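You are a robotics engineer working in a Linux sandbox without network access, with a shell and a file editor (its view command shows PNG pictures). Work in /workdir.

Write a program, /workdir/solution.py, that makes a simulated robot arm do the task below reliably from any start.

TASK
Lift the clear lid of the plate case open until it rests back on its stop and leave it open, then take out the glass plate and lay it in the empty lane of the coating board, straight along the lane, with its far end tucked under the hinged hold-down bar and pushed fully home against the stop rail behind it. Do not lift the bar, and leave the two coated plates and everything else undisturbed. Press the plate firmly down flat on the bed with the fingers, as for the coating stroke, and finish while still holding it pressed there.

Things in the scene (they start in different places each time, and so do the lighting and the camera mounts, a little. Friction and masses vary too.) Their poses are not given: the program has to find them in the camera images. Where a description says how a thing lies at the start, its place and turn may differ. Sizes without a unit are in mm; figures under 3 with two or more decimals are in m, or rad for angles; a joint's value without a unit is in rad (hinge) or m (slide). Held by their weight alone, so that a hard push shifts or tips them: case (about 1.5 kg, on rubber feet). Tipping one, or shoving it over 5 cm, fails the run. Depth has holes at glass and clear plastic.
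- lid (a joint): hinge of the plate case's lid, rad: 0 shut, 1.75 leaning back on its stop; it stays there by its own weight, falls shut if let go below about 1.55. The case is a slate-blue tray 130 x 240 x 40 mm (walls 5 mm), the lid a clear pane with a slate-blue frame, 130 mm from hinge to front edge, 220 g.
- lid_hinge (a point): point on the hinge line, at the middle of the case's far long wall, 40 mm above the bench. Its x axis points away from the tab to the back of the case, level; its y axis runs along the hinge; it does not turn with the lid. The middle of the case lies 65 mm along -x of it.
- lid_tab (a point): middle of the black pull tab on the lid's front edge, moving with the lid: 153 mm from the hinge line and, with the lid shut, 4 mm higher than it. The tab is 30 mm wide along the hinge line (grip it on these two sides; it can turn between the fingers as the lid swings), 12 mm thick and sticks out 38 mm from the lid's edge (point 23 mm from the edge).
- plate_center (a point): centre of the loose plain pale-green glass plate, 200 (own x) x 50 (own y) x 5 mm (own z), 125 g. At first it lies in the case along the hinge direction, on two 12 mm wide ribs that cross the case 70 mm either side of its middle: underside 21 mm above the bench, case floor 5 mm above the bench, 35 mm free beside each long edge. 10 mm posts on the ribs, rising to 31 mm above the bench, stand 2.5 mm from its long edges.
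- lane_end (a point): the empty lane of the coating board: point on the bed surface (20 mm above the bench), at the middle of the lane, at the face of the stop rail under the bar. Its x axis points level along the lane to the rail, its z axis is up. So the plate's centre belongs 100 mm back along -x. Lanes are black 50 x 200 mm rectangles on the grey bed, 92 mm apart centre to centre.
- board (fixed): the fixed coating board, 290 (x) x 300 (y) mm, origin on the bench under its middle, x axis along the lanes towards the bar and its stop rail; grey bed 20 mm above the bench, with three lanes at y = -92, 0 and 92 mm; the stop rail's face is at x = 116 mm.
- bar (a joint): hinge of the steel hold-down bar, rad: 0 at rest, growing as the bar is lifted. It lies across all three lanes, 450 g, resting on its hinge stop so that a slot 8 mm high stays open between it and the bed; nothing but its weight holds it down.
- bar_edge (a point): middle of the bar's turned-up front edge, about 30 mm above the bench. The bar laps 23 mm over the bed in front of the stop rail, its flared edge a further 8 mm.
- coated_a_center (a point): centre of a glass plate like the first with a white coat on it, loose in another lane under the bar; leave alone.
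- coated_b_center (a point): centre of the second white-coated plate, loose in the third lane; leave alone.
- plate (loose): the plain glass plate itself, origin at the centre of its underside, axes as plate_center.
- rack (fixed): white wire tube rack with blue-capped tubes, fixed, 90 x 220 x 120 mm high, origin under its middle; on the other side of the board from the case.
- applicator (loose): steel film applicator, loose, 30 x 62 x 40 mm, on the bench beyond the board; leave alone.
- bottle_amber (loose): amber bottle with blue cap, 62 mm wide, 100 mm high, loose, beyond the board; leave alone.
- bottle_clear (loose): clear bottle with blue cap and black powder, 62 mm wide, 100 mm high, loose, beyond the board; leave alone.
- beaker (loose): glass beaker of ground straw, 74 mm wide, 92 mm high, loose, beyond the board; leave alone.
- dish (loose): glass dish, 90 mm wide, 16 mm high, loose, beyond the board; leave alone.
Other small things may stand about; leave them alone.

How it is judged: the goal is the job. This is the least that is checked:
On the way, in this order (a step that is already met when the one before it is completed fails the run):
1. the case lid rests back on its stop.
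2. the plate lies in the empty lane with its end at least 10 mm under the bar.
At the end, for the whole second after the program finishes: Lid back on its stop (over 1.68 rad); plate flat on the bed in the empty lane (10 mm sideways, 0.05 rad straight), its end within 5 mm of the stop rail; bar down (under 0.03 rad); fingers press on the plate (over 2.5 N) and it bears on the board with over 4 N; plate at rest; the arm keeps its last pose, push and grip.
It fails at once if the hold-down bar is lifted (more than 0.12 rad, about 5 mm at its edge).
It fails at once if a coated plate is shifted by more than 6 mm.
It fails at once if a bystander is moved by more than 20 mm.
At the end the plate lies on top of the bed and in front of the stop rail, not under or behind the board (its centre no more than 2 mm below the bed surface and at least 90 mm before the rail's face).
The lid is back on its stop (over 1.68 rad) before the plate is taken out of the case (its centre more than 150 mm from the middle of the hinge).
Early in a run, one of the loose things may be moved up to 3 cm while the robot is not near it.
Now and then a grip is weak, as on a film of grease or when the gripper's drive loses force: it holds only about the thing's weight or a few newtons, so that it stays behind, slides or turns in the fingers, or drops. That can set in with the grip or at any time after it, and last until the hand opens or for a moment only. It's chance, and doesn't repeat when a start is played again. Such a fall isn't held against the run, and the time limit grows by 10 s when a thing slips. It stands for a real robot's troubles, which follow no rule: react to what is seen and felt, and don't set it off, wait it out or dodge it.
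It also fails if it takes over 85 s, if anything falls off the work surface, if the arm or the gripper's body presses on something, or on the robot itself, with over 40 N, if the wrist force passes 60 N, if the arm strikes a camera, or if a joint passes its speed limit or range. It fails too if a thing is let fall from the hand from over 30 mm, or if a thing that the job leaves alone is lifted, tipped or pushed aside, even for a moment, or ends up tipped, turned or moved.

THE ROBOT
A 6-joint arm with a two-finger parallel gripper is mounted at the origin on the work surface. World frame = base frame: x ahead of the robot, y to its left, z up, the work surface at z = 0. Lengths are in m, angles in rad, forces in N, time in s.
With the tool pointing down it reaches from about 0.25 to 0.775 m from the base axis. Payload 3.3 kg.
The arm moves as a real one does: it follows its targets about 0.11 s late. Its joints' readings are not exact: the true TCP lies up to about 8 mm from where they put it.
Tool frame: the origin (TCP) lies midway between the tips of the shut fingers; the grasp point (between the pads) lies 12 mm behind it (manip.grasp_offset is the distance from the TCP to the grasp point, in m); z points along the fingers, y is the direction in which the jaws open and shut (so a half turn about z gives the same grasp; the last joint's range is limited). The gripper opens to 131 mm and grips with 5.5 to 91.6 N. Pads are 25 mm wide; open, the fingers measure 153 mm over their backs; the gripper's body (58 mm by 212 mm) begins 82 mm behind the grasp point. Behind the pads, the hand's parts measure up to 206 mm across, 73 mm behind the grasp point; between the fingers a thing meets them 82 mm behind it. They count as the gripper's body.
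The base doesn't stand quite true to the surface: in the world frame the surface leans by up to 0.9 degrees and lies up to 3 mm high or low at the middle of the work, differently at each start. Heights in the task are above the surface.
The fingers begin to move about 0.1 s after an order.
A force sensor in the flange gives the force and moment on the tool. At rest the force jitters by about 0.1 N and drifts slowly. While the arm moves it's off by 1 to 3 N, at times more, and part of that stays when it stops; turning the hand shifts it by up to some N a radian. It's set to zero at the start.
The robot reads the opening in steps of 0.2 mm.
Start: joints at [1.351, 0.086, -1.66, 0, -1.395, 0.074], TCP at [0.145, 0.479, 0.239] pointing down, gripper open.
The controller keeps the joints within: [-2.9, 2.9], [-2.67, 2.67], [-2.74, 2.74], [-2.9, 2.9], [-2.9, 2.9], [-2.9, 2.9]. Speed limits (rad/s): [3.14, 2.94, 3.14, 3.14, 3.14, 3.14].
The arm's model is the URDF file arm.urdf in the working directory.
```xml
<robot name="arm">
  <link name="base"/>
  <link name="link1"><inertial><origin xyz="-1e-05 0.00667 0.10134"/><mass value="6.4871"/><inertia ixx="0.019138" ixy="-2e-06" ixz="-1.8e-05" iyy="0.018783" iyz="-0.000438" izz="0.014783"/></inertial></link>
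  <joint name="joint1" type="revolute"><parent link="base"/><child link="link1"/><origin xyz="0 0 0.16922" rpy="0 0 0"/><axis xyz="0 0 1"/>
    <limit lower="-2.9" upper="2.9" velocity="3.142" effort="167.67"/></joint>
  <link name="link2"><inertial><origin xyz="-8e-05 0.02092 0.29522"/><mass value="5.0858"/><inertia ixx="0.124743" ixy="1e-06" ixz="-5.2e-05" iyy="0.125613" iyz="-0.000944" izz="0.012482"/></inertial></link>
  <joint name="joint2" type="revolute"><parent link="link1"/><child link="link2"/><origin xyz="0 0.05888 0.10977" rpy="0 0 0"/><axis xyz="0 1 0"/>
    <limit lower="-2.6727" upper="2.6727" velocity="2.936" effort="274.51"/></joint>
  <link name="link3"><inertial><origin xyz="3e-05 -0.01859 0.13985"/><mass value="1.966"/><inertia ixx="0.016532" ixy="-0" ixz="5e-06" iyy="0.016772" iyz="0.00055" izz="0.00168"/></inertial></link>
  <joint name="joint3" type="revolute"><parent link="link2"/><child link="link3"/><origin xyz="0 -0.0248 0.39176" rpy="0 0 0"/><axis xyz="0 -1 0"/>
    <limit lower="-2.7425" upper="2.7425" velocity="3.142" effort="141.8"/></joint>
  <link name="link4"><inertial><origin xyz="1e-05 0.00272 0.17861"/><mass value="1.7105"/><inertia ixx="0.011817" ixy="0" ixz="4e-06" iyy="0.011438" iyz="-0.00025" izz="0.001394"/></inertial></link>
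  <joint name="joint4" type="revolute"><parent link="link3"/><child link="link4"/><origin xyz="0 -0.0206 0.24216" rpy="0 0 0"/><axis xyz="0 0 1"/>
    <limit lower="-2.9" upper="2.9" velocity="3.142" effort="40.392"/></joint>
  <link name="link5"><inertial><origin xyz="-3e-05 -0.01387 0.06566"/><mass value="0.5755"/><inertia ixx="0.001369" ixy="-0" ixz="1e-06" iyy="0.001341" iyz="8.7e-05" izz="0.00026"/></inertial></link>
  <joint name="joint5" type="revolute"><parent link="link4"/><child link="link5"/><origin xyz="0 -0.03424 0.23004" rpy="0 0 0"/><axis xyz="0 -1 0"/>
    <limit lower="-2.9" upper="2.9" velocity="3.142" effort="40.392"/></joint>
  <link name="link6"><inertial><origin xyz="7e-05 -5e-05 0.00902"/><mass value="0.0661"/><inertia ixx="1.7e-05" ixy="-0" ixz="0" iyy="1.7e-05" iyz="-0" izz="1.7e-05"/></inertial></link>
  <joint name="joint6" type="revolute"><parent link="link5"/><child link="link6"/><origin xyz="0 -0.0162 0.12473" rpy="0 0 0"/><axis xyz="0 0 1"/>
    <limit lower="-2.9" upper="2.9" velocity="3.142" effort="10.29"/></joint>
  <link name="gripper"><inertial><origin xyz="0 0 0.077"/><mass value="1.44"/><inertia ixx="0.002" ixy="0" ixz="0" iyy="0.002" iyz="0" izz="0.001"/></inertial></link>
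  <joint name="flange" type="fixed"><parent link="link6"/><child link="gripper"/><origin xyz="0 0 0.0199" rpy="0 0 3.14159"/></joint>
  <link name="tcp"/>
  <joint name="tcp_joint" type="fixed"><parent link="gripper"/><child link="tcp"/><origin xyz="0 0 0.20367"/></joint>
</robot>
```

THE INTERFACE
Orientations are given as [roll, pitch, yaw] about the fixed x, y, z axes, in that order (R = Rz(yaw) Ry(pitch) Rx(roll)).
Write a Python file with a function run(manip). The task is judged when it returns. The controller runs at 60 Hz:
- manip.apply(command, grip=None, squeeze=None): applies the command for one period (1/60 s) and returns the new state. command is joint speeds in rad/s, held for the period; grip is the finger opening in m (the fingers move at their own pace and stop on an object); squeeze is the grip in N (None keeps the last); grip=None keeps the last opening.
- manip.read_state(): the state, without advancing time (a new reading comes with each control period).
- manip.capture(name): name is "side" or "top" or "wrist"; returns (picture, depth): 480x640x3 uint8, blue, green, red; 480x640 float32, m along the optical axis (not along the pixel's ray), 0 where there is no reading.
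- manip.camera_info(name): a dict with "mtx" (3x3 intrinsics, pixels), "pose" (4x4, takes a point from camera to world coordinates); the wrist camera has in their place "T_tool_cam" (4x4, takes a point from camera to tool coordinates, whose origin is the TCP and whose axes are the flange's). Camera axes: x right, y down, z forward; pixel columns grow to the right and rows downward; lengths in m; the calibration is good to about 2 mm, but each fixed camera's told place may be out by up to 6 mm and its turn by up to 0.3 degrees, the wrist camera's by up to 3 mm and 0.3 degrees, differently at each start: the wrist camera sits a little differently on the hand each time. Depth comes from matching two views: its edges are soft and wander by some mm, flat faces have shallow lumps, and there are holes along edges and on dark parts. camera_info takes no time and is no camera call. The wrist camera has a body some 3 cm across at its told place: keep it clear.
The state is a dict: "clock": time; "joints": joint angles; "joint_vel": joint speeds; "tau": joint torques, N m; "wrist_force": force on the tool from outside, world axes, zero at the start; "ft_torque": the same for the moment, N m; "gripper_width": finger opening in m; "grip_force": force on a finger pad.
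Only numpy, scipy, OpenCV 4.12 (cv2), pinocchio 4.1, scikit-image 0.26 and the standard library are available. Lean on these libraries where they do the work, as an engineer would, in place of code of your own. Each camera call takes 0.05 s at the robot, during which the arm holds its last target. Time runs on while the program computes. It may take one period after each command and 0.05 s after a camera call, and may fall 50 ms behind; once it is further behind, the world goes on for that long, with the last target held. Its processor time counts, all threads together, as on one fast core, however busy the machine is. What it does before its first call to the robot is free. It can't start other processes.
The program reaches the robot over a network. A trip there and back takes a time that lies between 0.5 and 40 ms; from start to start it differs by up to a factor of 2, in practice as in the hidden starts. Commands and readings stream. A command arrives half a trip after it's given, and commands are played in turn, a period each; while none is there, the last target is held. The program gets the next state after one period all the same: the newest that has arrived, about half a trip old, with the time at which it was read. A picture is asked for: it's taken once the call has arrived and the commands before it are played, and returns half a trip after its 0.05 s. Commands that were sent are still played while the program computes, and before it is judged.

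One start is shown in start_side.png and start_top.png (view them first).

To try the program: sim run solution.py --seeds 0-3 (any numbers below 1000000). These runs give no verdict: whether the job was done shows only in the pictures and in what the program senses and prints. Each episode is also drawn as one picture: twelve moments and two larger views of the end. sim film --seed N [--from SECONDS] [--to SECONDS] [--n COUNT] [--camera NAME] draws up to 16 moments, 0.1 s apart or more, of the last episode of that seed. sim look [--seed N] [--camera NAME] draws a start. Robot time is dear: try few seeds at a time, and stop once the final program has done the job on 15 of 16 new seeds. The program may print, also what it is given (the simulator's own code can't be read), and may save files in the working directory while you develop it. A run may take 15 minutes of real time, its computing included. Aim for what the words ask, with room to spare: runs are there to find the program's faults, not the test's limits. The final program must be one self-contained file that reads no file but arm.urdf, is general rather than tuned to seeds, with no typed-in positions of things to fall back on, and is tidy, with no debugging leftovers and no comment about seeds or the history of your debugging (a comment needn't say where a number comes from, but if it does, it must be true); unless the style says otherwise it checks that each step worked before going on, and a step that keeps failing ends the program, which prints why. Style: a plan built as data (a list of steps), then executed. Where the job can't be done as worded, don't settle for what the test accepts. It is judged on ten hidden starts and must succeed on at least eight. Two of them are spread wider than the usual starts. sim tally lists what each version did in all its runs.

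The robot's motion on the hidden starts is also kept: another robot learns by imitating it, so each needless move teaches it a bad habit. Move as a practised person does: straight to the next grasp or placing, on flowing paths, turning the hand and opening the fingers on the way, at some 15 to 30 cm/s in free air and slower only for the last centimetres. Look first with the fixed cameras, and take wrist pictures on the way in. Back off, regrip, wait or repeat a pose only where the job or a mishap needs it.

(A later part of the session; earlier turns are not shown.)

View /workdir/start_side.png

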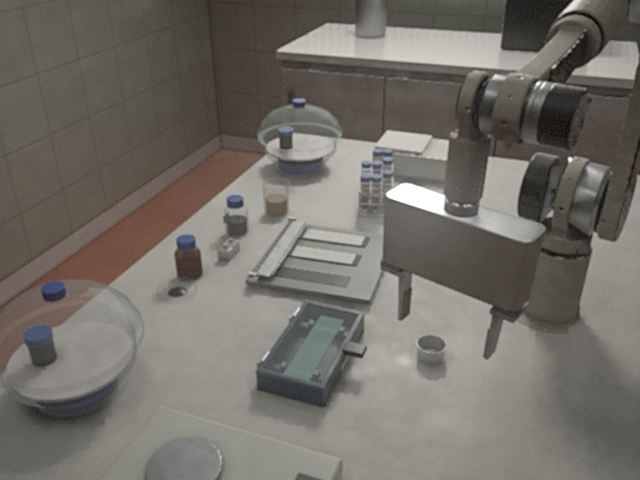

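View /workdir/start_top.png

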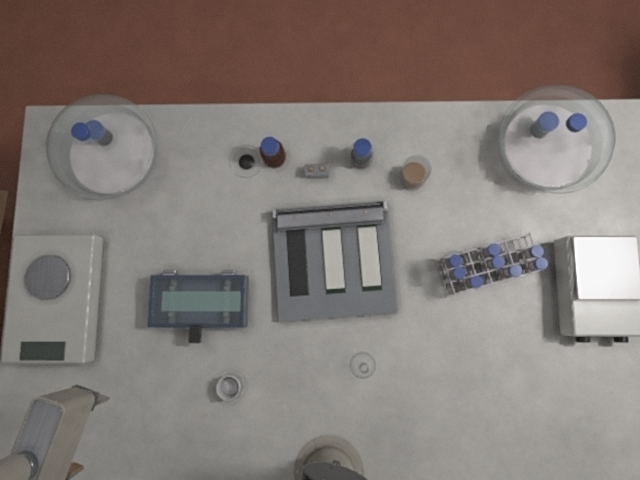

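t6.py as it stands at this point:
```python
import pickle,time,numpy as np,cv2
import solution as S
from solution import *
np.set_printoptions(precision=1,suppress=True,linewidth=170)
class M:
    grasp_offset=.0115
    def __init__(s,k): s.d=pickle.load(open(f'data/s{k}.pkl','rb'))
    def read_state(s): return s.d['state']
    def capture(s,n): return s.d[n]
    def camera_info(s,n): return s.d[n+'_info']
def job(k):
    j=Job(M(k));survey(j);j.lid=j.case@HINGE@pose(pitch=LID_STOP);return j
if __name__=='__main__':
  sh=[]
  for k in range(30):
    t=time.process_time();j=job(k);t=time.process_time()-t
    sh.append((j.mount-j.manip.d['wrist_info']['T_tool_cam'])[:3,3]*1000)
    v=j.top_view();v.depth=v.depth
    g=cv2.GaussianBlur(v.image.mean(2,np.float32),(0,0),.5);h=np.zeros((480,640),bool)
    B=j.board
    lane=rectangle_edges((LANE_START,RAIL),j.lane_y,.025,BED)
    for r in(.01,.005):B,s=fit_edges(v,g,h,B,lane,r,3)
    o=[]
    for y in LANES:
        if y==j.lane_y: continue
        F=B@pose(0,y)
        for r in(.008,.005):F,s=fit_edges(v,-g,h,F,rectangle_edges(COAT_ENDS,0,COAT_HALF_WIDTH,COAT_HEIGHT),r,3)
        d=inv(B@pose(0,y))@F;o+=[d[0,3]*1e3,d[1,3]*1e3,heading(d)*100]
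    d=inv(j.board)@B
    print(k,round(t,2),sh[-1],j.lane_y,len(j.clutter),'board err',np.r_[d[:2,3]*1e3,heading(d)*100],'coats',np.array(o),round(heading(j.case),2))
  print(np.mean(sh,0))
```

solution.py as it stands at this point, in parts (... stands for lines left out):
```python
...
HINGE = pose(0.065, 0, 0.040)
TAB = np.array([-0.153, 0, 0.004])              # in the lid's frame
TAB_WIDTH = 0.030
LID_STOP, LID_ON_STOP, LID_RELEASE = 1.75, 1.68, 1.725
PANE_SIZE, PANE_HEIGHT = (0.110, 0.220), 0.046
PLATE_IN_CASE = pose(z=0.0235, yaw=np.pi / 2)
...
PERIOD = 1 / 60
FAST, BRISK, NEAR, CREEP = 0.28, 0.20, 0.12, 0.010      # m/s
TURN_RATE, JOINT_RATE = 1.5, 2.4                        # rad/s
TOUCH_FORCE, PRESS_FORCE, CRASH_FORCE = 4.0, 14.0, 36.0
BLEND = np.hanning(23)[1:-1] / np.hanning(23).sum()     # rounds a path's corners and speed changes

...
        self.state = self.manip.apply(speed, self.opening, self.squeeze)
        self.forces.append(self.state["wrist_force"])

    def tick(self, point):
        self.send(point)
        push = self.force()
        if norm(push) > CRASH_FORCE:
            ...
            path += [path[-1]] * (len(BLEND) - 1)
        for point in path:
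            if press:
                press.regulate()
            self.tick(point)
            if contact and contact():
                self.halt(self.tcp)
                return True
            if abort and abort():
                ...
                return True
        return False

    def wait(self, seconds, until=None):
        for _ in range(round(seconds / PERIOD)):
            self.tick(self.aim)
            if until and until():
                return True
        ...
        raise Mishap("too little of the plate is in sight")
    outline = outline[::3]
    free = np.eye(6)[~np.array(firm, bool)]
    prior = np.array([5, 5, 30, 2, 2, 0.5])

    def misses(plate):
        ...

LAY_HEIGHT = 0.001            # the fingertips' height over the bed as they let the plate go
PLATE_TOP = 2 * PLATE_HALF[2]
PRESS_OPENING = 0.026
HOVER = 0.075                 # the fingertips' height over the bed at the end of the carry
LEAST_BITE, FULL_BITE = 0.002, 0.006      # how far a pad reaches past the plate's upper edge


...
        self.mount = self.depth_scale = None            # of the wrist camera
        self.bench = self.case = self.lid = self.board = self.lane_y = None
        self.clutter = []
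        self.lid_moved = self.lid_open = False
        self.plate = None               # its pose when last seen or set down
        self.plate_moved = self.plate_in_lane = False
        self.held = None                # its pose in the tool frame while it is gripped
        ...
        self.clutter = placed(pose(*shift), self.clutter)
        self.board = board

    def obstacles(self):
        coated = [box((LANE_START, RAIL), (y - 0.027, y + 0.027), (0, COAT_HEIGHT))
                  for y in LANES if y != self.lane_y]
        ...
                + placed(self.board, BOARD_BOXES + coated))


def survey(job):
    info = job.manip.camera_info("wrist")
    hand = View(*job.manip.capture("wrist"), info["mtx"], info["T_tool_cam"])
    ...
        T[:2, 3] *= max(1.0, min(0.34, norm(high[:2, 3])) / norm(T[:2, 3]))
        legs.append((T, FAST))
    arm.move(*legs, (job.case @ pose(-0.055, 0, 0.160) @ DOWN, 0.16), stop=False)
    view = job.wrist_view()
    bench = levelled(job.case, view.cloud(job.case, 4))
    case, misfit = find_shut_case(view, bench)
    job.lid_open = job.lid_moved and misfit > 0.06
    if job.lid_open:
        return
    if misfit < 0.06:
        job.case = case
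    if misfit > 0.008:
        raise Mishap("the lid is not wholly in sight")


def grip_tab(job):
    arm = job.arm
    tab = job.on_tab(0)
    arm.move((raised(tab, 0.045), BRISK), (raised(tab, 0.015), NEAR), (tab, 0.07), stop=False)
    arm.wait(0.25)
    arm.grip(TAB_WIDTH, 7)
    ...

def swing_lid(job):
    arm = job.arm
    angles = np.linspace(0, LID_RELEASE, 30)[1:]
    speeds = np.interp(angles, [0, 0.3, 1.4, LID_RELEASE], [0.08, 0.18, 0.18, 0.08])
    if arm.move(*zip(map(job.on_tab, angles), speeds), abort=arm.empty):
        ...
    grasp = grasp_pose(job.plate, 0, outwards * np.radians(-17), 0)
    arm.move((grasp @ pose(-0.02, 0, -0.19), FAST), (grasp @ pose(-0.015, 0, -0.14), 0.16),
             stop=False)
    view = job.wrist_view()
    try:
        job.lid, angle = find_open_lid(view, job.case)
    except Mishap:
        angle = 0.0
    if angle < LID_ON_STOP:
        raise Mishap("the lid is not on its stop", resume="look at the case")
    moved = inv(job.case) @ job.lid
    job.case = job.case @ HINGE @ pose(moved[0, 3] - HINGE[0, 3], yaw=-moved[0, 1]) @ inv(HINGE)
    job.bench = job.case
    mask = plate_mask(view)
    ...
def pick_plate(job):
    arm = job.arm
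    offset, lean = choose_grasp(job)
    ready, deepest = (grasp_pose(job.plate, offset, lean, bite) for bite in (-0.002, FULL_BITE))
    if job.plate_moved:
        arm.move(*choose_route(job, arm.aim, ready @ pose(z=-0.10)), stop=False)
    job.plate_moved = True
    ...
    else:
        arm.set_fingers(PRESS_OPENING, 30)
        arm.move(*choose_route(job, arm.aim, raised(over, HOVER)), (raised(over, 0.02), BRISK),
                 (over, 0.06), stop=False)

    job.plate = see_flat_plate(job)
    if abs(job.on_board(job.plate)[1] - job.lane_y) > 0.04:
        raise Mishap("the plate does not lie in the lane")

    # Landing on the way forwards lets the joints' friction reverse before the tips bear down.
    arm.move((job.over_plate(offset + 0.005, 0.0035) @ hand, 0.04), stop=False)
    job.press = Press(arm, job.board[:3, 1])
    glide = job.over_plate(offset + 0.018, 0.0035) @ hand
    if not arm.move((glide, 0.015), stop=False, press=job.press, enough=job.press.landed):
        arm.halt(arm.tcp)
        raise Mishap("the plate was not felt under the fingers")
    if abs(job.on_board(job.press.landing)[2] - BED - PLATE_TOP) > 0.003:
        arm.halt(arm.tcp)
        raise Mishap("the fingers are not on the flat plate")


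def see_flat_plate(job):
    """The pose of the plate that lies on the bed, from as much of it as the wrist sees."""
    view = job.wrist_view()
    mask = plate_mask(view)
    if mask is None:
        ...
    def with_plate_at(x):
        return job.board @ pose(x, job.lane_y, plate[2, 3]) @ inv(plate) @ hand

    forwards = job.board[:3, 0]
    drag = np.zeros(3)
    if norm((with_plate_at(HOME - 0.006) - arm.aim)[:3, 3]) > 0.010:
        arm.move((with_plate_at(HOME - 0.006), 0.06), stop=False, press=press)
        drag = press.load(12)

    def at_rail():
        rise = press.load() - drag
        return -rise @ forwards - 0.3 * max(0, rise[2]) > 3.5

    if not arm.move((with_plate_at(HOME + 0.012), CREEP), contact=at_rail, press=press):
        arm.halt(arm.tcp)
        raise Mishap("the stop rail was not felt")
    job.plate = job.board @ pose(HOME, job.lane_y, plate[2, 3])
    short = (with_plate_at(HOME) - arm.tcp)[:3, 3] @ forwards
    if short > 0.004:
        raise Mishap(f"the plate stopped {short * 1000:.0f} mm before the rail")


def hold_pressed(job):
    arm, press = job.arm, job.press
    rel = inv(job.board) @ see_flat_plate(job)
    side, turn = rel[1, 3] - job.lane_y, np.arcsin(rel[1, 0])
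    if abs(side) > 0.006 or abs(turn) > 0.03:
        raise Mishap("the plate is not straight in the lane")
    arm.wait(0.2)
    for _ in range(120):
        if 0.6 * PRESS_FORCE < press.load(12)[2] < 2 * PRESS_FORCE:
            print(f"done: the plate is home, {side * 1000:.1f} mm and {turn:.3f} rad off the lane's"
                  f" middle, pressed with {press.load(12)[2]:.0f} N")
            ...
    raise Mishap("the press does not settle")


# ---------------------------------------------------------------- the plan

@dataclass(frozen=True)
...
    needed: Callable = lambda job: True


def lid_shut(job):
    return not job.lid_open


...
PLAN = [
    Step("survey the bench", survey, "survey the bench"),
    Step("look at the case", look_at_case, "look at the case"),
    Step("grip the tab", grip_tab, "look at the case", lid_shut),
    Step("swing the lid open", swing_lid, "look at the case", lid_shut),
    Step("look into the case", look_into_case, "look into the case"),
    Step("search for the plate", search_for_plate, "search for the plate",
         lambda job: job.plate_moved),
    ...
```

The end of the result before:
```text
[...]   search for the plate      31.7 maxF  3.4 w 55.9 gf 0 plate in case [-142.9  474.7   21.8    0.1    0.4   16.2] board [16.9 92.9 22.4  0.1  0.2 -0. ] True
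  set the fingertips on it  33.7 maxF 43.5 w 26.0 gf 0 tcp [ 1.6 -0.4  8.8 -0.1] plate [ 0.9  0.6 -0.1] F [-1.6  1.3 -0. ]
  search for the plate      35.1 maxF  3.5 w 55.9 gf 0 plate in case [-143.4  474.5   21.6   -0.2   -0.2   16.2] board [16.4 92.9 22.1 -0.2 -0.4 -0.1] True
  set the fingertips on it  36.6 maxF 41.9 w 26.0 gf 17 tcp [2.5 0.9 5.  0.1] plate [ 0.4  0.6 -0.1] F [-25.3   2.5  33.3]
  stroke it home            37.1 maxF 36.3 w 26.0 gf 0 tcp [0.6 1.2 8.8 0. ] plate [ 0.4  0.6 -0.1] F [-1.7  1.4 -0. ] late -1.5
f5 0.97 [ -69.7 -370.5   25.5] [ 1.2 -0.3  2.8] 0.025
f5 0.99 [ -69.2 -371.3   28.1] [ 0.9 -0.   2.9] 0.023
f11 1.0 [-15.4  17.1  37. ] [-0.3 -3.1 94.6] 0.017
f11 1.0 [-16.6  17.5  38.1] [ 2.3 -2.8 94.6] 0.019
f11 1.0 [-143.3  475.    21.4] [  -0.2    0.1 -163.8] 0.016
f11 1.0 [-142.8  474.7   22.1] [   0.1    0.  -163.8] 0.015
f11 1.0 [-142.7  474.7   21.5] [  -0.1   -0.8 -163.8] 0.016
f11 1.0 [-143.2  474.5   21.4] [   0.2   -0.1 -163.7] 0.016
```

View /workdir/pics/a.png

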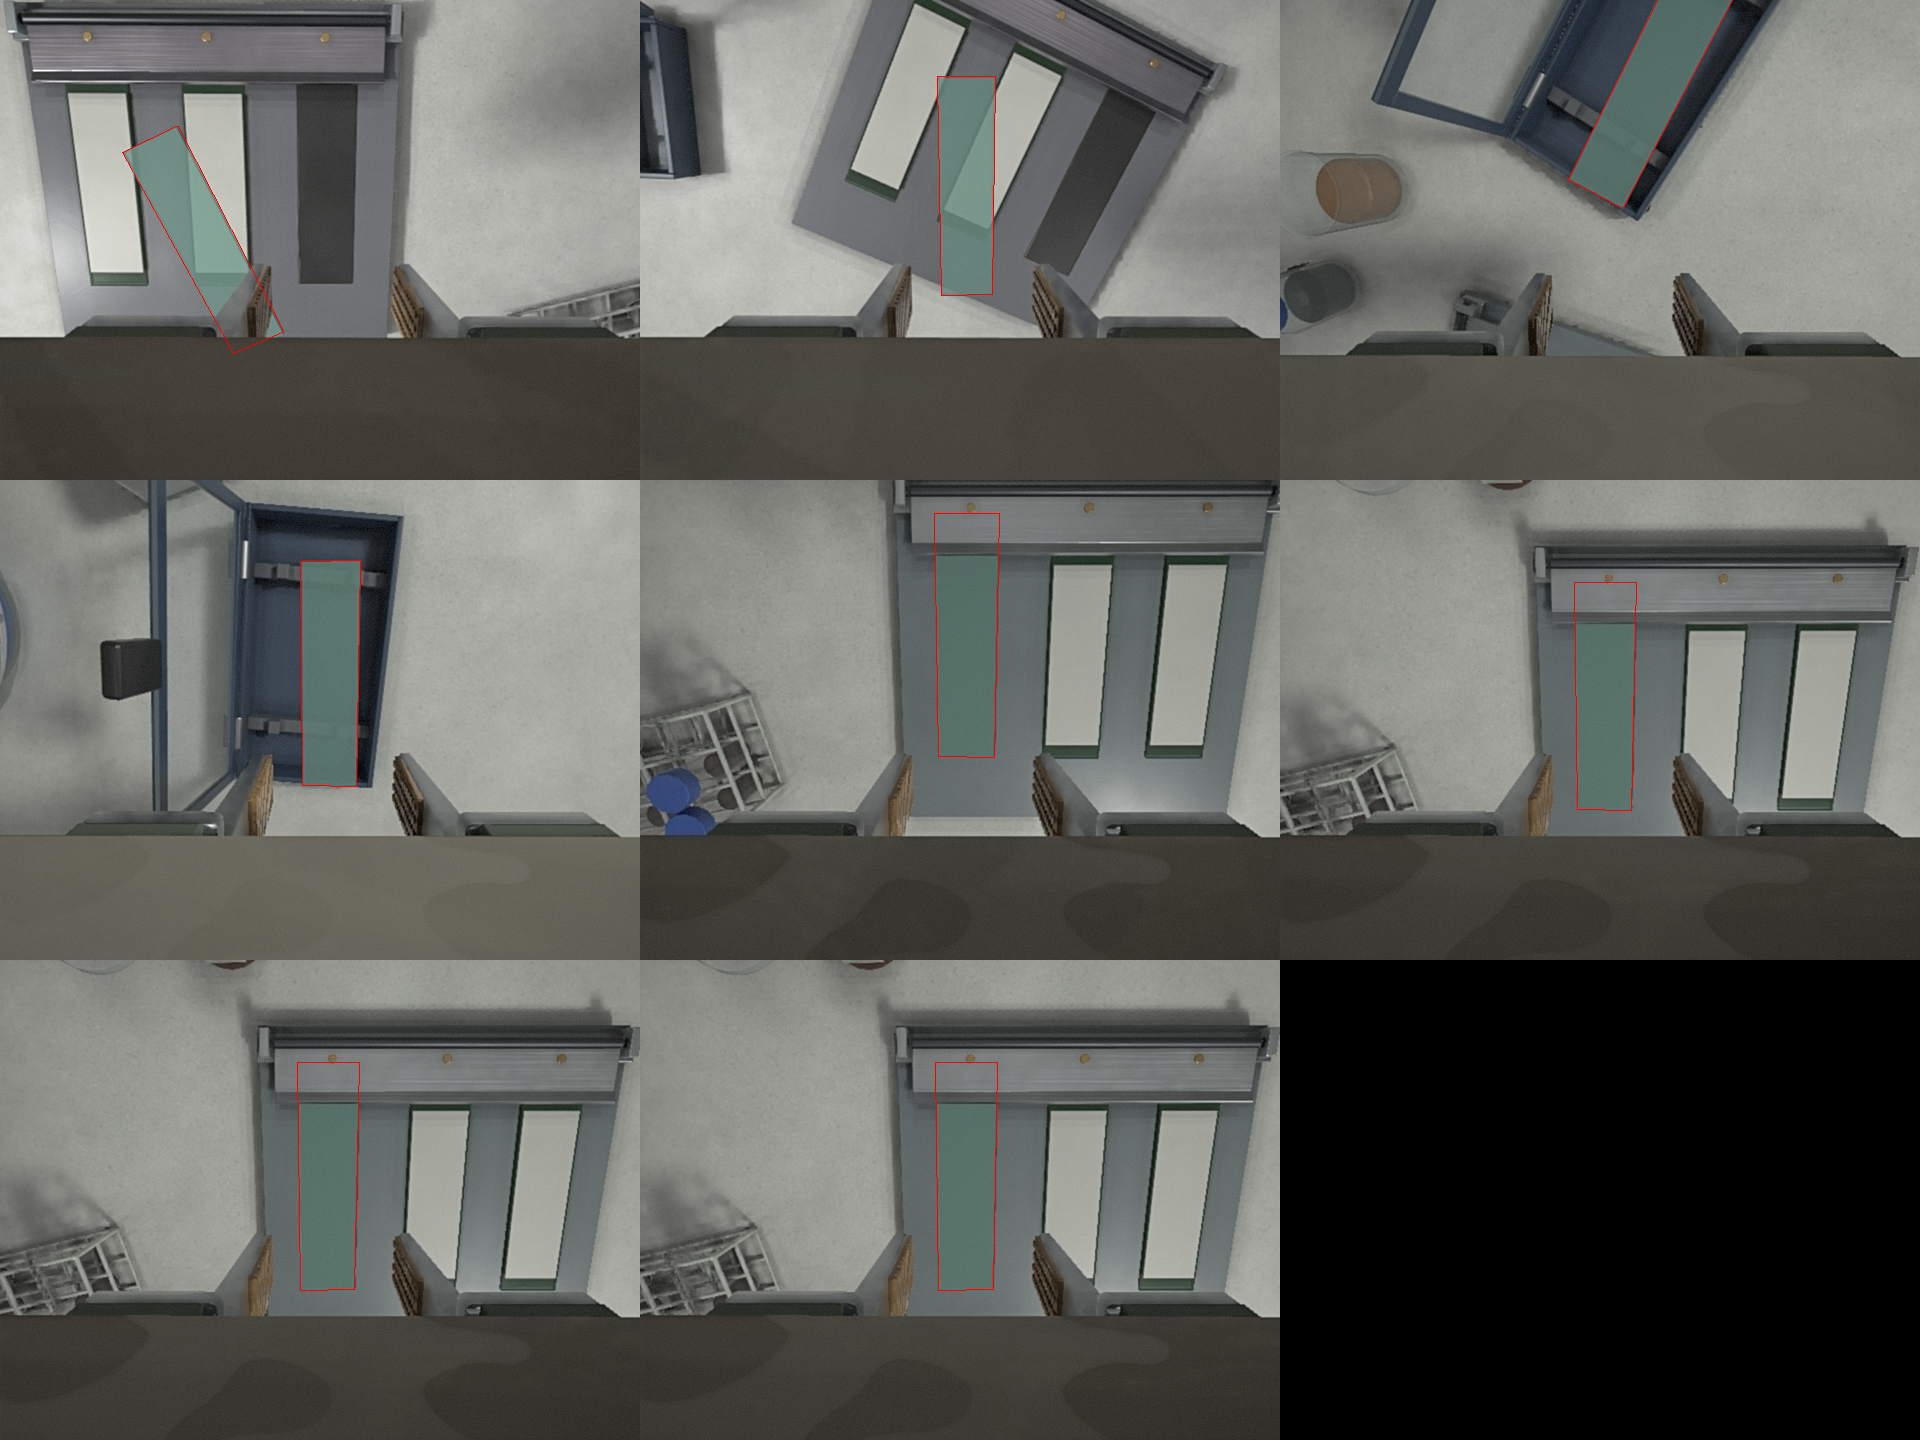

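```bash
cd /workdir; python - <<'E'
s=open('solution.py').read()
def rep(a,b):
    global s
    assert s.count(a)==1,(s.count(a),a)
    s=s.replace(a,b)
def block(a,b,new):
    global s
    i=s.index(a);j=s.index(b,i);s=s[:i]+new+s[j:]
rep("LID_STOP, LID_ON_STOP, LID_RELEASE = 1.75, 1.68, 1.725","LID_STOP, LID_RELEASE, LID_ON_STOP, LID_FALLS = 1.75, 1.725, 1.715, 1.45")
rep("4.0, 14.0, 36.0","4.0, 14.0, 40.0")
rep("prior = np.array([5, 5, 30, 2, 2, 0.5])","prior = np.array([100, 5, 30, 2, 2, 0.5])")
rep("        self.lid_moved = self.lid_open = False\n","        self.lid_angle, self.lid_moved = 0.0, False\n")
rep('''    job.lid_open = job.lid_moved and misfit > 0.06
    if job.lid_open:
        return
''','''    if job.lid_moved and misfit > 0.06:
        job.lid_angle = LID_STOP        # it did not fall shut; the next look measures it
        return
    job.lid_angle = 0.0
''')
rep('''    tab = job.on_tab(0)
''','''    tab = job.on_tab(job.lid_angle)
    if job.lid_angle > 0:
        arm.move(*choose_route(job, arm.aim, raised(tab, 0.06)), stop=False)
''')
rep("np.linspace(0, LID_RELEASE, 30)[1:]","np.linspace(job.lid_angle, LID_RELEASE, 30)[1:]")
block("    view = job.wrist_view()\n    try:\n        job.lid, angle","    moved = inv(job.case)",'''    view = job.wrist_view()
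    job.lid, job.lid_angle = find_open_lid(view, job.case)
    if LID_FALLS < job.lid_angle < LID_ON_STOP:         # it may still be sinking back
        arm.wait(0.8)
        view = job.wrist_view()
        job.lid, job.lid_angle = find_open_lid(view, job.case)
    if job.lid_angle < LID_ON_STOP:
        raise Mishap(f"the lid is at {job.lid_angle:.2f} rad, not on its stop",
                     resume="grip the tab" if job.lid_angle > LID_FALLS else None)
''')
rep('Step("look into the case", look_into_case, "look into the case")','Step("look into the case", look_into_case, "look at the case")')
rep('''def lid_shut(job):
    return not job.lid_open''','''def lid_off_stop(job):
    return job.lid_angle < LID_ON_STOP''')
s=s.replace(", lid_shut)",", lid_off_stop)")
# coated plates
block("    def obstacles(self):","def survey",'''    def coated_plates(self, margin):
        return placed(self.board, [box((LANE_START, RAIL), (y - 0.027, y + 0.027),
                                       (0, COAT_HEIGHT + margin))
                                   for y in LANES if y != self.lane_y])

    def obstacles(self):
        return (placed(self.bench, [box((-1, 1), (-1, 1), (-0.1, 0))]) + self.clutter
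                + placed(self.case, CASE_BOXES) + placed(self.lid, LID_BOXES)
                + placed(self.board, BOARD_BOXES) + self.coated_plates(0.005))


''')
rep('''    ready, deepest = (grasp_pose(job.plate, offset, lean, bite) for bite in (-0.002, FULL_BITE))
''','''    ready = grasp_pose(job.plate, offset, lean, -0.002)
    # The fingers go as deep as they can, but stay off a coated plate that they would drag along.
    depths = [grasp_pose(job.plate, offset, lean, bite) for bite in np.linspace(0.003, FULL_BITE, 7)]
    free = gaps(depths, FINGER_BOXES, job.coated_plates(0.001)).min((1, 2)) > 0
    deepest = depths[max(0, free.sum() - 1)]
''')
rep('''                 (over, 0.06), stop=False)
''','''                 (over, 0.06))
''')
block("    # Landing on the way forwards","    if abs(job.on_board(job.press.landing)",'''    # Landing on the way forwards lets the joints' friction reverse before the tips bear down.
    # A plate that is nearly home leaves no room for that.
    forwards = job.lying_plate()[0, 3] < HOME - 0.020

    def glide(distance):
        return job.over_plate(offset + distance * forwards, 0.0035) @ hand

    arm.move((glide(0.004), 0.04), stop=False)
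    arm.move((glide(0.006), 0.015), stop=False)
    job.press = Press(arm, job.board[:3, 1])
    if not (arm.move((glide(0.015), 0.015), stop=False, press=job.press, enough=job.press.landed)
            or arm.wait(0.4 if forwards else 1.0, until=job.press.landed, press=job.press)):
        arm.halt(arm.tcp)
        raise Mishap("the plate was not felt under the fingers")
''')
rep('''    def wait(self, seconds, until=None):
        for _ in range(round(seconds / PERIOD)):
            self.tick(self.aim)''','''    def wait(self, seconds, until=None, press=None):
        for _ in range(round(seconds / PERIOD)):
            self.tick(self.aim, press)''')
rep('''            if press:
                press.regulate()
            self.tick(point)
''','''            self.tick(point, press)
''')
rep('''    def tick(self, point):
''','''    def tick(self, point, press):
        if press:
            press.regulate()
''')
block("    forwards = job.board[:3, 0]\n    drag","def hold_pressed",'''    forwards = job.board[:3, 0]

    def blocked(sliding_load, force):
        """A test for more drag than the bed's friction explains."""
        def test():
            rise = press.load() - sliding_load
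            return -rise @ forwards - BED_FRICTION * max(0, rise[2]) > force
        return test

    askew = abs(plate[1, 3] - job.lane_y) > 0.004 or abs(heading(plate)) > 0.02
    if plate[0, 3] > HOME - 0.002 and not askew:
        return
    felt, drag = False, np.zeros(3)
    if plate[0, 3] < HOME - 0.020 or askew:
        felt = arm.move((with_plate_at(HOME - 0.007), 0.06), stop=False, press=press,
                        contact=blocked(drag, 7))
        drag = press.load(12)
    if not (felt or arm.move((with_plate_at(HOME + 0.012), CREEP), press=press,
                             contact=blocked(drag, 3.5))):
        arm.halt(arm.tcp)
        raise Mishap("the stop rail was not felt")
    short = (with_plate_at(HOME) - arm.tcp)[:3, 3] @ forwards
    if short > 0.004:
        raise Mishap(f"the plate seems to have stopped {short * 1000:.0f} mm before the rail")
    job.plate = job.board @ pose(HOME, job.lane_y, plate[2, 3])


''')
block("    arm.wait(0.2)\n    for _ in range(120):","# ---------------------------------------------------------------- the plan",'''
    def firm():
        return 0.7 * PRESS_FORCE < press.load(12)[2] < 1.8 * PRESS_FORCE

    arm.wait(0.2)
    if not firm():
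        arm.wait(2.0, until=firm, press=press)
        arm.wait(0.3)
    if not firm():
        raise Mishap("the press does not settle")
    print(f"done: the plate is home, {side * 1000:.1f} mm and {turn:.3f} rad off the lane's middle,"
          f" pressed with {press.load(12)[2]:.0f} N")


''')
rep("PRESS_OPENING = 0.026\n","PRESS_OPENING = 0.026\nBED_FRICTION = 0.3            # a little more than glass has on the bed\n")
open('solution.py','w').write(s)
E
python rep.py f11 22.2 23.5 3 board | tail -n 26; sim tally | tail -8
cat > t10.py <<'E'
from t6 import *
for k in range(30):
    j=job(k);im=j.manip.d['top'][0].astype('f4');g=(im[...,1]-.6*im[...,2]-.4*im[...,0])/(im[...,1]+10)
    v=j.top_view();c=np.int32(v.project(j.case,np.array([[0,0,.025],[-.15,0,0]])))
    o=f"{k:2d} g {g[c[0,1]-3:c[0,1]+3,c[0,0]-3:c[0,0]+3].mean():.3f} {np.median(g[340:400,250:400]):.3f}"
    for y in LANES:
        j.lane_y=y;out=np.sign(j.case[:3,1]@j.case[:3,3])
        j.plate=j.case@PLATE_IN_CASE@pose(yaw=0 if out>0 else np.pi)
        t=time.process_time();off,lean=choose_grasp(j);t1=time.process_time()-t
        G=grasp_pose(j.plate,off,lean,.004);held=inv(G)@j.plate;cost,cen=choose_laying(j,off)
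        clear=raised(G,.04)@pose(z=-.03);t=time.process_time()
        r=choose_route(j,clear,j.over_lane(cen+off,HOVER+.03),[(held,PLATE_HALF)],.24);t2=time.process_time()-t
        legs=[(raised(G,.018),.07),(clear,.16),*r,(j.over_lane(cen+off,HOVER-.015),.14),(j.over_lane(cen+off,.016),.12)]
        p=blended(np.concatenate([[G]*21,sample_path(G,legs)]))
        gap=gaps(p[35:],BODY_BOXES+FINGER_BOXES+[(held,PLATE_HALF)],j.obstacles()).min()
        so,turn=choose_stroke(j,cen,off)
        sg=gaps([j.over_lane(x+so,.005)@pose(yaw=turn) for x in np.linspace(cen,HOME+.01,20)],BODY_BOXES,j.obstacles()).min()
        o+=f" | {off*1e3:3.0f} {np.degrees(lean):3.0f} c{cen*1e3:4.0f} {len(r)} z{p[:,2,3].max()*1e3:3.0f} gap{gap*1e3:3.0f} s{so*1e3:3.0f} {turn:4.1f} {sg*1e3:2.0f} t{t1*1e3:.0f},{t2*1e3:.0f}"
    print(o)
E
OMP_NUM_THREADS=1 python t10.py
```

```text
set the finger22.21 [-79.6  94.   32.1] [ 1.7 -0.2 -3.6] [-1.6  1.5  0.5] 26.2 0.0
set the finger22.26 [-78.8  94.4  32.1] [ 2.2 -0.5 -4.8] [-1.5  1.4  0.4] 26.0 0.0
set the finger22.31 [-78.2  94.7  31.3] [ 2.7 -0.8 -4.9] [-2.2  1.4  0.8] 26.0 0.0
set the finger22.36 [-77.4  95.1  29.8] [ 2.7 -1.4 -4.2] [-2.   1.2  0.2] 26.0 0.0
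set the finger22.41 [-76.3  95.4  28.3] [ 2.4 -1.9 -3.2] [-1.4  1.9  0.2] 26.0 0.0
set the finger22.46 [-75.4  95.3  26.9] [ 2.2 -2.  -2.3] [-1.6  1.5  0. ] 26.0 0.0
set the finger22.51 [-74.6  94.9  25.8] [ 2.2 -1.8 -1.7] [-1.7  1.7  0.3] 26.0 0.0
set the finger22.56 [-73.8  94.4  25.1] [ 2.1 -1.4 -1.5] [-1.8  1.4  0.1] 26.0 0.0
set the finger22.61 [-72.9  94.1  24.7] [ 1.9 -1.1 -1.6] [-4.4  2.3 13.9] 26.0 6.7
stroke it home22.66 [-71.7  93.9  24.7] [ 1.5 -1.  -0.9] [-3.5  1.5  7.1] 26.0 3.5
stroke it home22.71 [-70.7  93.9  24.8] [ 1.3 -0.9 -1.1] [-3.1  1.5  5. ] 26.0 2.3
stroke it home22.76 [-69.9  93.8  24.7] [ 1.7 -0.8 -1.2] [-3.3  1.7  6.4] 26.0 3.1
stroke it home22.81 [-68.9  93.8  24.7] [ 2.4 -0.8 -1.3] [-3.3  1.8  7. ] 26.0 3.2
stroke it home22.86 [-67.5  93.8  24.7] [ 3.4 -0.9 -1.4] [-3.6  1.1  7.3] 26.0 3.6
stroke it home22.91 [-65.5  94.   24.7] [ 4.1 -1.  -1.5] [-4.1  1.2  8.1] 26.0 3.8
stroke it home22.96 [-63.   94.1  24.7] [ 4.5 -1.2 -1.6] [-3.9  1.7  8.8] 26.0 4.1
stroke it home23.01 [-59.9  94.3  24.7] [ 4.4 -1.5 -1.7] [-4.5  1.4 10. ] 26.0 4.7
stroke it home23.06 [-56.5  94.5  24.7] [ 3.9 -1.8 -1.7] [-4.8  1.4 10.9] 26.0 5.2
stroke it home23.11 [-53.1  94.7  24.8] [ 3.4 -2.1 -1.8] [-3.5  1.8 10.8] 26.0 5.5
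stroke it home23.16 [-50.   94.6  24.8] [ 3.2 -2.2 -1.9] [-4.5  1.6 12.3] 26.0 6.0
stroke it home23.21 [-47.   94.5  24.8] [ 3.1 -2.2 -1.9] [-5.1  1.5 12.8] 26.0 6.3
stroke it home23.26 [-44.1  94.3  24.8] [ 2.6 -2.2 -1.9] [-4.6  1.  12.7] 26.0 6.4
stroke it home23.31 [-41.3  94.2  24.8] [ 1.6 -2.2 -1.9] [-4.6  1.9 13.8] 26.0 6.7
stroke it home23.36 [-38.8  94.1  24.8] [ 0.3 -2.2 -2. ] [-4.4  1.9 14.3] 26.0 7.0
stroke it home23.41 [-37.1  94.   24.8] [-0.6 -2.1 -1.9] [-14.2   3.7  21.7] 26.0 11.3
search for the23.46 [-37.1  93.6  24.7] [-0.   0.2  0. ] [-15.1   5.9  24.5] 26.0 12.3
version 1, cap.py: 30 runs, on seeds 0-29; peak wrist force 0 N, highest fall 0 mm, largest shift of a thing to be left alone 0 mm
version 2, e1.py: 1 runs, on seeds 2; peak wrist force 16 N, highest fall 2 mm, largest shift of a thing to be left alone 0 mm
version 3, e2.py: 1 runs, on seeds 3; peak wrist force 7 N, highest fall 0 mm, largest shift of a thing to be left alone 0 mm
version 4, dev.py: 2 runs, on seeds 2,9; peak wrist force 54 N, highest fall 2 mm, largest shift of a thing to be left alone 0 mm
version 5, dev.py: 5 runs, on seeds 0-2,6,9; peak wrist force 28 N, highest fall 4 mm, largest shift of a thing to be left alone 0 mm
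version 6, dev.py: 8 runs, on seeds 5-7,10-14; peak wrist force 28 N, highest fall 60 mm, largest shift of a thing to be left alone 4 mm
The program as it stands hasn't run.
 0 g 0.092 0.005 |   0 -16 c -24 2 z124 gap 10 s  0  0.0 64 t23,66 |   0 -16 c -24 2 z125 gap 10 s  0  0.0 64 t15,63 |   0 -16 c -24 2 z171 gap 10 s  0  0.0 64 t15,94
 1 g 0.094 -0.004 |   0  16 c -24 2 z265 gap 10 s  0  0.0 27 t15,124 |   0  16 c -24 2 z125 gap 10 s  0  0.0 64 t15,111 |   0  16 c -24 2 z172 gap 10 s  0  0.0 41 t14,116
 2 g 0.089 -0.006 |   0 -16 c -24 2 z124 gap 10 s  0  0.0 36 t15,62 |   0 -16 c -24 2 z171 gap 10 s  0  0.0 64 t14,87 |   0 -16 c -24 2 z267 gap 10 s  0  0.0 40 t15,144
 3 g 0.092 0.003 |   0  16 c -24 2 z125 gap 10 s  0  0.0 23 t20,23 |   0  16 c -24 2 z125 gap 10 s  0  0.0 64 t18,9 |   0  16 c -24 1 z122 gap 10 s  0  0.0 64 t14,5
 4 g 0.089 -0.021 |   0  16 c -24 2 z125 gap 10 s  0  0.0 52 t15,69 |   0  16 c -24 2 z125 gap 10 s  0  0.0 64 t19,71 |   0  16 c -24 2 z124 gap 10 s  0  0.0 64 t20,44
 5 g 0.091 0.001 |   0 -16 c -24 1 z122 gap 10 s  0  0.0 64 t16,6 |   0 -16 c -24 2 z125 gap 10 s  0  0.0 64 t16,9 |   0 -16 c -24 2 z126 gap 10 s  0  0.0 64 t16,17
 6 g 0.089 -0.003 |   0 -16 c -44 1 z123 gap 13 s-30  0.5 20 t25,10 |   0 -16 c -24 1 z122 gap 10 s  0  0.0 64 t24,8 |   0 -16 c -24 2 z125 gap 10 s  0  0.0 64 t26,12
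 7 g 0.085 -0.003 |   0 -16 c -24 2 z124 gap 10 s  0  0.0 64 t15,69 |   0 -16 c -24 2 z171 gap 10 s  0  0.0 64 t15,68 |  20 -16 c -24 2 z267 gap 10 s 20  0.0 25 t20,118
 8 g 0.092 0.007 |   0  16 c -24 2 z125 gap 10 s  0  0.0 19 t24,22 |   0  16 c -24 2 z125 gap 10 s  0  0.0 64 t16,9 |   0  16 c -24 1 z122 gap 10 s  0  0.0 37 t15,6
 9 g 0.096 0.012 |   0  16 c -74 2 z126 gap 14 s  0 -1.0  9 t19,59 |   0  16 c -24 2 z125 gap 10 s  0  0.0 64 t14,44 |   0  16 c -24 2 z124 gap 10 s  0  0.0 64 t13,47
10 g 0.089 0.001 |   0 -16 c -24 2 z125 gap 10 s  0  0.0 14 t15,60 |   0 -16 c -24 2 z126 gap 10 s  0  0.0 64 t14,62 |   0 -16 c -84 2 z127 gap 11 s  0 -1.0 15 t29,84
11 g 0.093 0.004 |   0  16 c -24 1 z122 gap 10 s  0  0.0 64 t22,5 |   0  16 c -24 1 z123 gap 10 s  0  0.0 64 t17,6 |   0  16 c -24 1 z122 gap 10 s  0  0.0 64 t17,6
12 g 0.090 0.009 |   0 -16 c -24 1 z123 gap 10 s  0  0.0 64 t23,8 |   0 -16 c -24 1 z122 gap 10 s  0  0.0 64 t14,5 |   0 -16 c -24 2 z124 gap 10 s  0  0.0 41 t15,7
13 g 0.085 -0.001 |   0  16 c -24 2 z170 gap 10 s  0  0.0 64 t23,42 |   0  16 c -24 2 z125 gap 10 s  0  0.0 64 t16,37 |   0  16 c -24 2 z126 gap 10 s  0  0.0 64 t16,26
14 g 0.089 -0.008 |   0 -16 c -24 1 z124 gap  4 s  0  0.0 18 t17,7 |   0 -16 c -24 1 z123 gap  4 s  0  0.0 64 t16,6 |   0 -16 c -24 2 z125 gap  4 s  0  0.0 64 t16,17
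15 g 0.086 0.003 |   0  16 c -24 2 z124 gap 10 s  0  0.0 36 t14,39 |   0  16 c -24 2 z171 gap 10 s  0  0.0 64 t14,38 |   0  16 c -24 2 z126 gap 10 s  0  0.0 64 t15,35
16 g 0.090 0.004 |   0  16 c -24 2 z171 gap 10 s  0  0.0 47 t15,73 |   0  16 c -24 2 z125 gap 10 s  0  0.0 64 t15,61 |   0  16 c -24 2 z124 gap 10 s  0  0.0 64 t14,22
17 g 0.079 -0.008 |   0  16 c -64 2 z168 gap 13 s  0  1.0 22 t19,100 |   0  16 c -24 2 z125 gap 10 s  0  0.0 64 t15,68 |   0  16 c -24 2 z126 gap 10 s  0  0.0 21 t16,125
18 g 0.089 -0.006 |   0 -16 c -24 1 z122 gap 10 s  0  0.0 64 t15,6 |   0 -16 c -24 2 z125 gap 10 s  0  0.0 64 t15,8 |   0 -16 c -24 2 z125 gap 10 s  0  0.0 63 t15,12
19 g 0.090 -0.025 |   0  16 c -24 1 z121 gap 10 s  0  0.0 64 t16,5 |   0  16 c -24 1 z122 gap 10 s  0  0.0 64 t15,5 |   0  16 c -24 1 z124 gap 10 s  0  0.0 64 t16,6
20 g 0.073 0.010 |   0  16 c -24 1 z123 gap 10 s  0  0.0 64 t16,5 |   0  16 c -24 1 z122 gap 10 s  0  0.0 64 t16,6 |   0  16 c -24 1 z122 gap 10 s  0  0.0 15 t16,7
21 g 0.079 0.004 |   0 -16 c -24 2 z125 gap 10 s  0  0.0 64 t16,44 |   0 -16 c -24 2 z125 gap 10 s  0  0.0 64 t15,55 |   0 -16 c -24 2 z124 gap 10 s  0  0.0 64 t15,57
22 g 0.092 0.007 |   0 -16 c -24 2 z125 gap 10 s  0  0.0 64 t16,26 |   0 -16 c -24 2 z125 gap 10 s  0  0.0 64 t16,25 |   0 -16 c -24 2 z125 gap 10 s  0  0.0 59 t16,20
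23 g 0.089 -0.000 |   0 -16 c -24 2 z126 gap 10 s  0  0.0 46 t23,23 |   0 -16 c -24 2 z125 gap 10 s  0  0.0 64 t22,44 |   0 -16 c -24 2 z125 gap 10 s  0  0.0 64 t22,60
24 g 0.081 -0.003 |   0  16 c -24 2 z124 gap 10 s  0  0.0 64 t23,103 |   0  16 c -24 2 z171 gap 10 s  0  0.0 64 t22,45 |   0  16 c -24 2 z126 gap 10 s  0  0.0 64 t16,27
25 g 0.081 -0.019 |   0 -16 c -24 2 z126 gap 10 s  0  0.0 65 t14,37 |   0 -16 c -24 2 z125 gap 10 s  0  0.0 65 t14,51 |   0 -16 c -24 2 z125 gap 10 s  0  0.0 65 t14,48
26 g 0.092 -0.001 |   0 -16 c -24 1 z123 gap 10 s  0  0.0 64 t16,6 |   0 -16 c -24 1 z122 gap 10 s  0  0.0 64 t15,5 |   0 -16 c -24 2 z125 gap 10 s  0  0.0 64 t15,15
27 g 0.088 -0.000 |   0 -16 c-104 1 z122 gap 13 s  0  1.0 15 t21,7 |   0 -16 c -24 2 z125 gap 10 s  0  0.0 59 t15,17 |   0 -16 c -24 2 z126 gap 10 s  0  0.0 64 t15,16
28 g 0.091 0.012 |   0  16 c -24 1 z122 gap 10 s  0  0.0 64 t26,8 |   0  16 c -24 1 z123 gap 10 s  0  0.0 64 t25,8 |   0  16 c -24 1 z123 gap 10 s  0  0.0 64 t25,10
29 g 0.096 -0.001 |   0  16 c -24 1 z124 gap 10 s  0  0.0 64 t24,5 |   0  16 c -24 1 z122 gap 10 s  0  0.0 64 t17,7 |  20  16 c -24 1 z122 gap 10 s 20  0.0 20 t21,6
```

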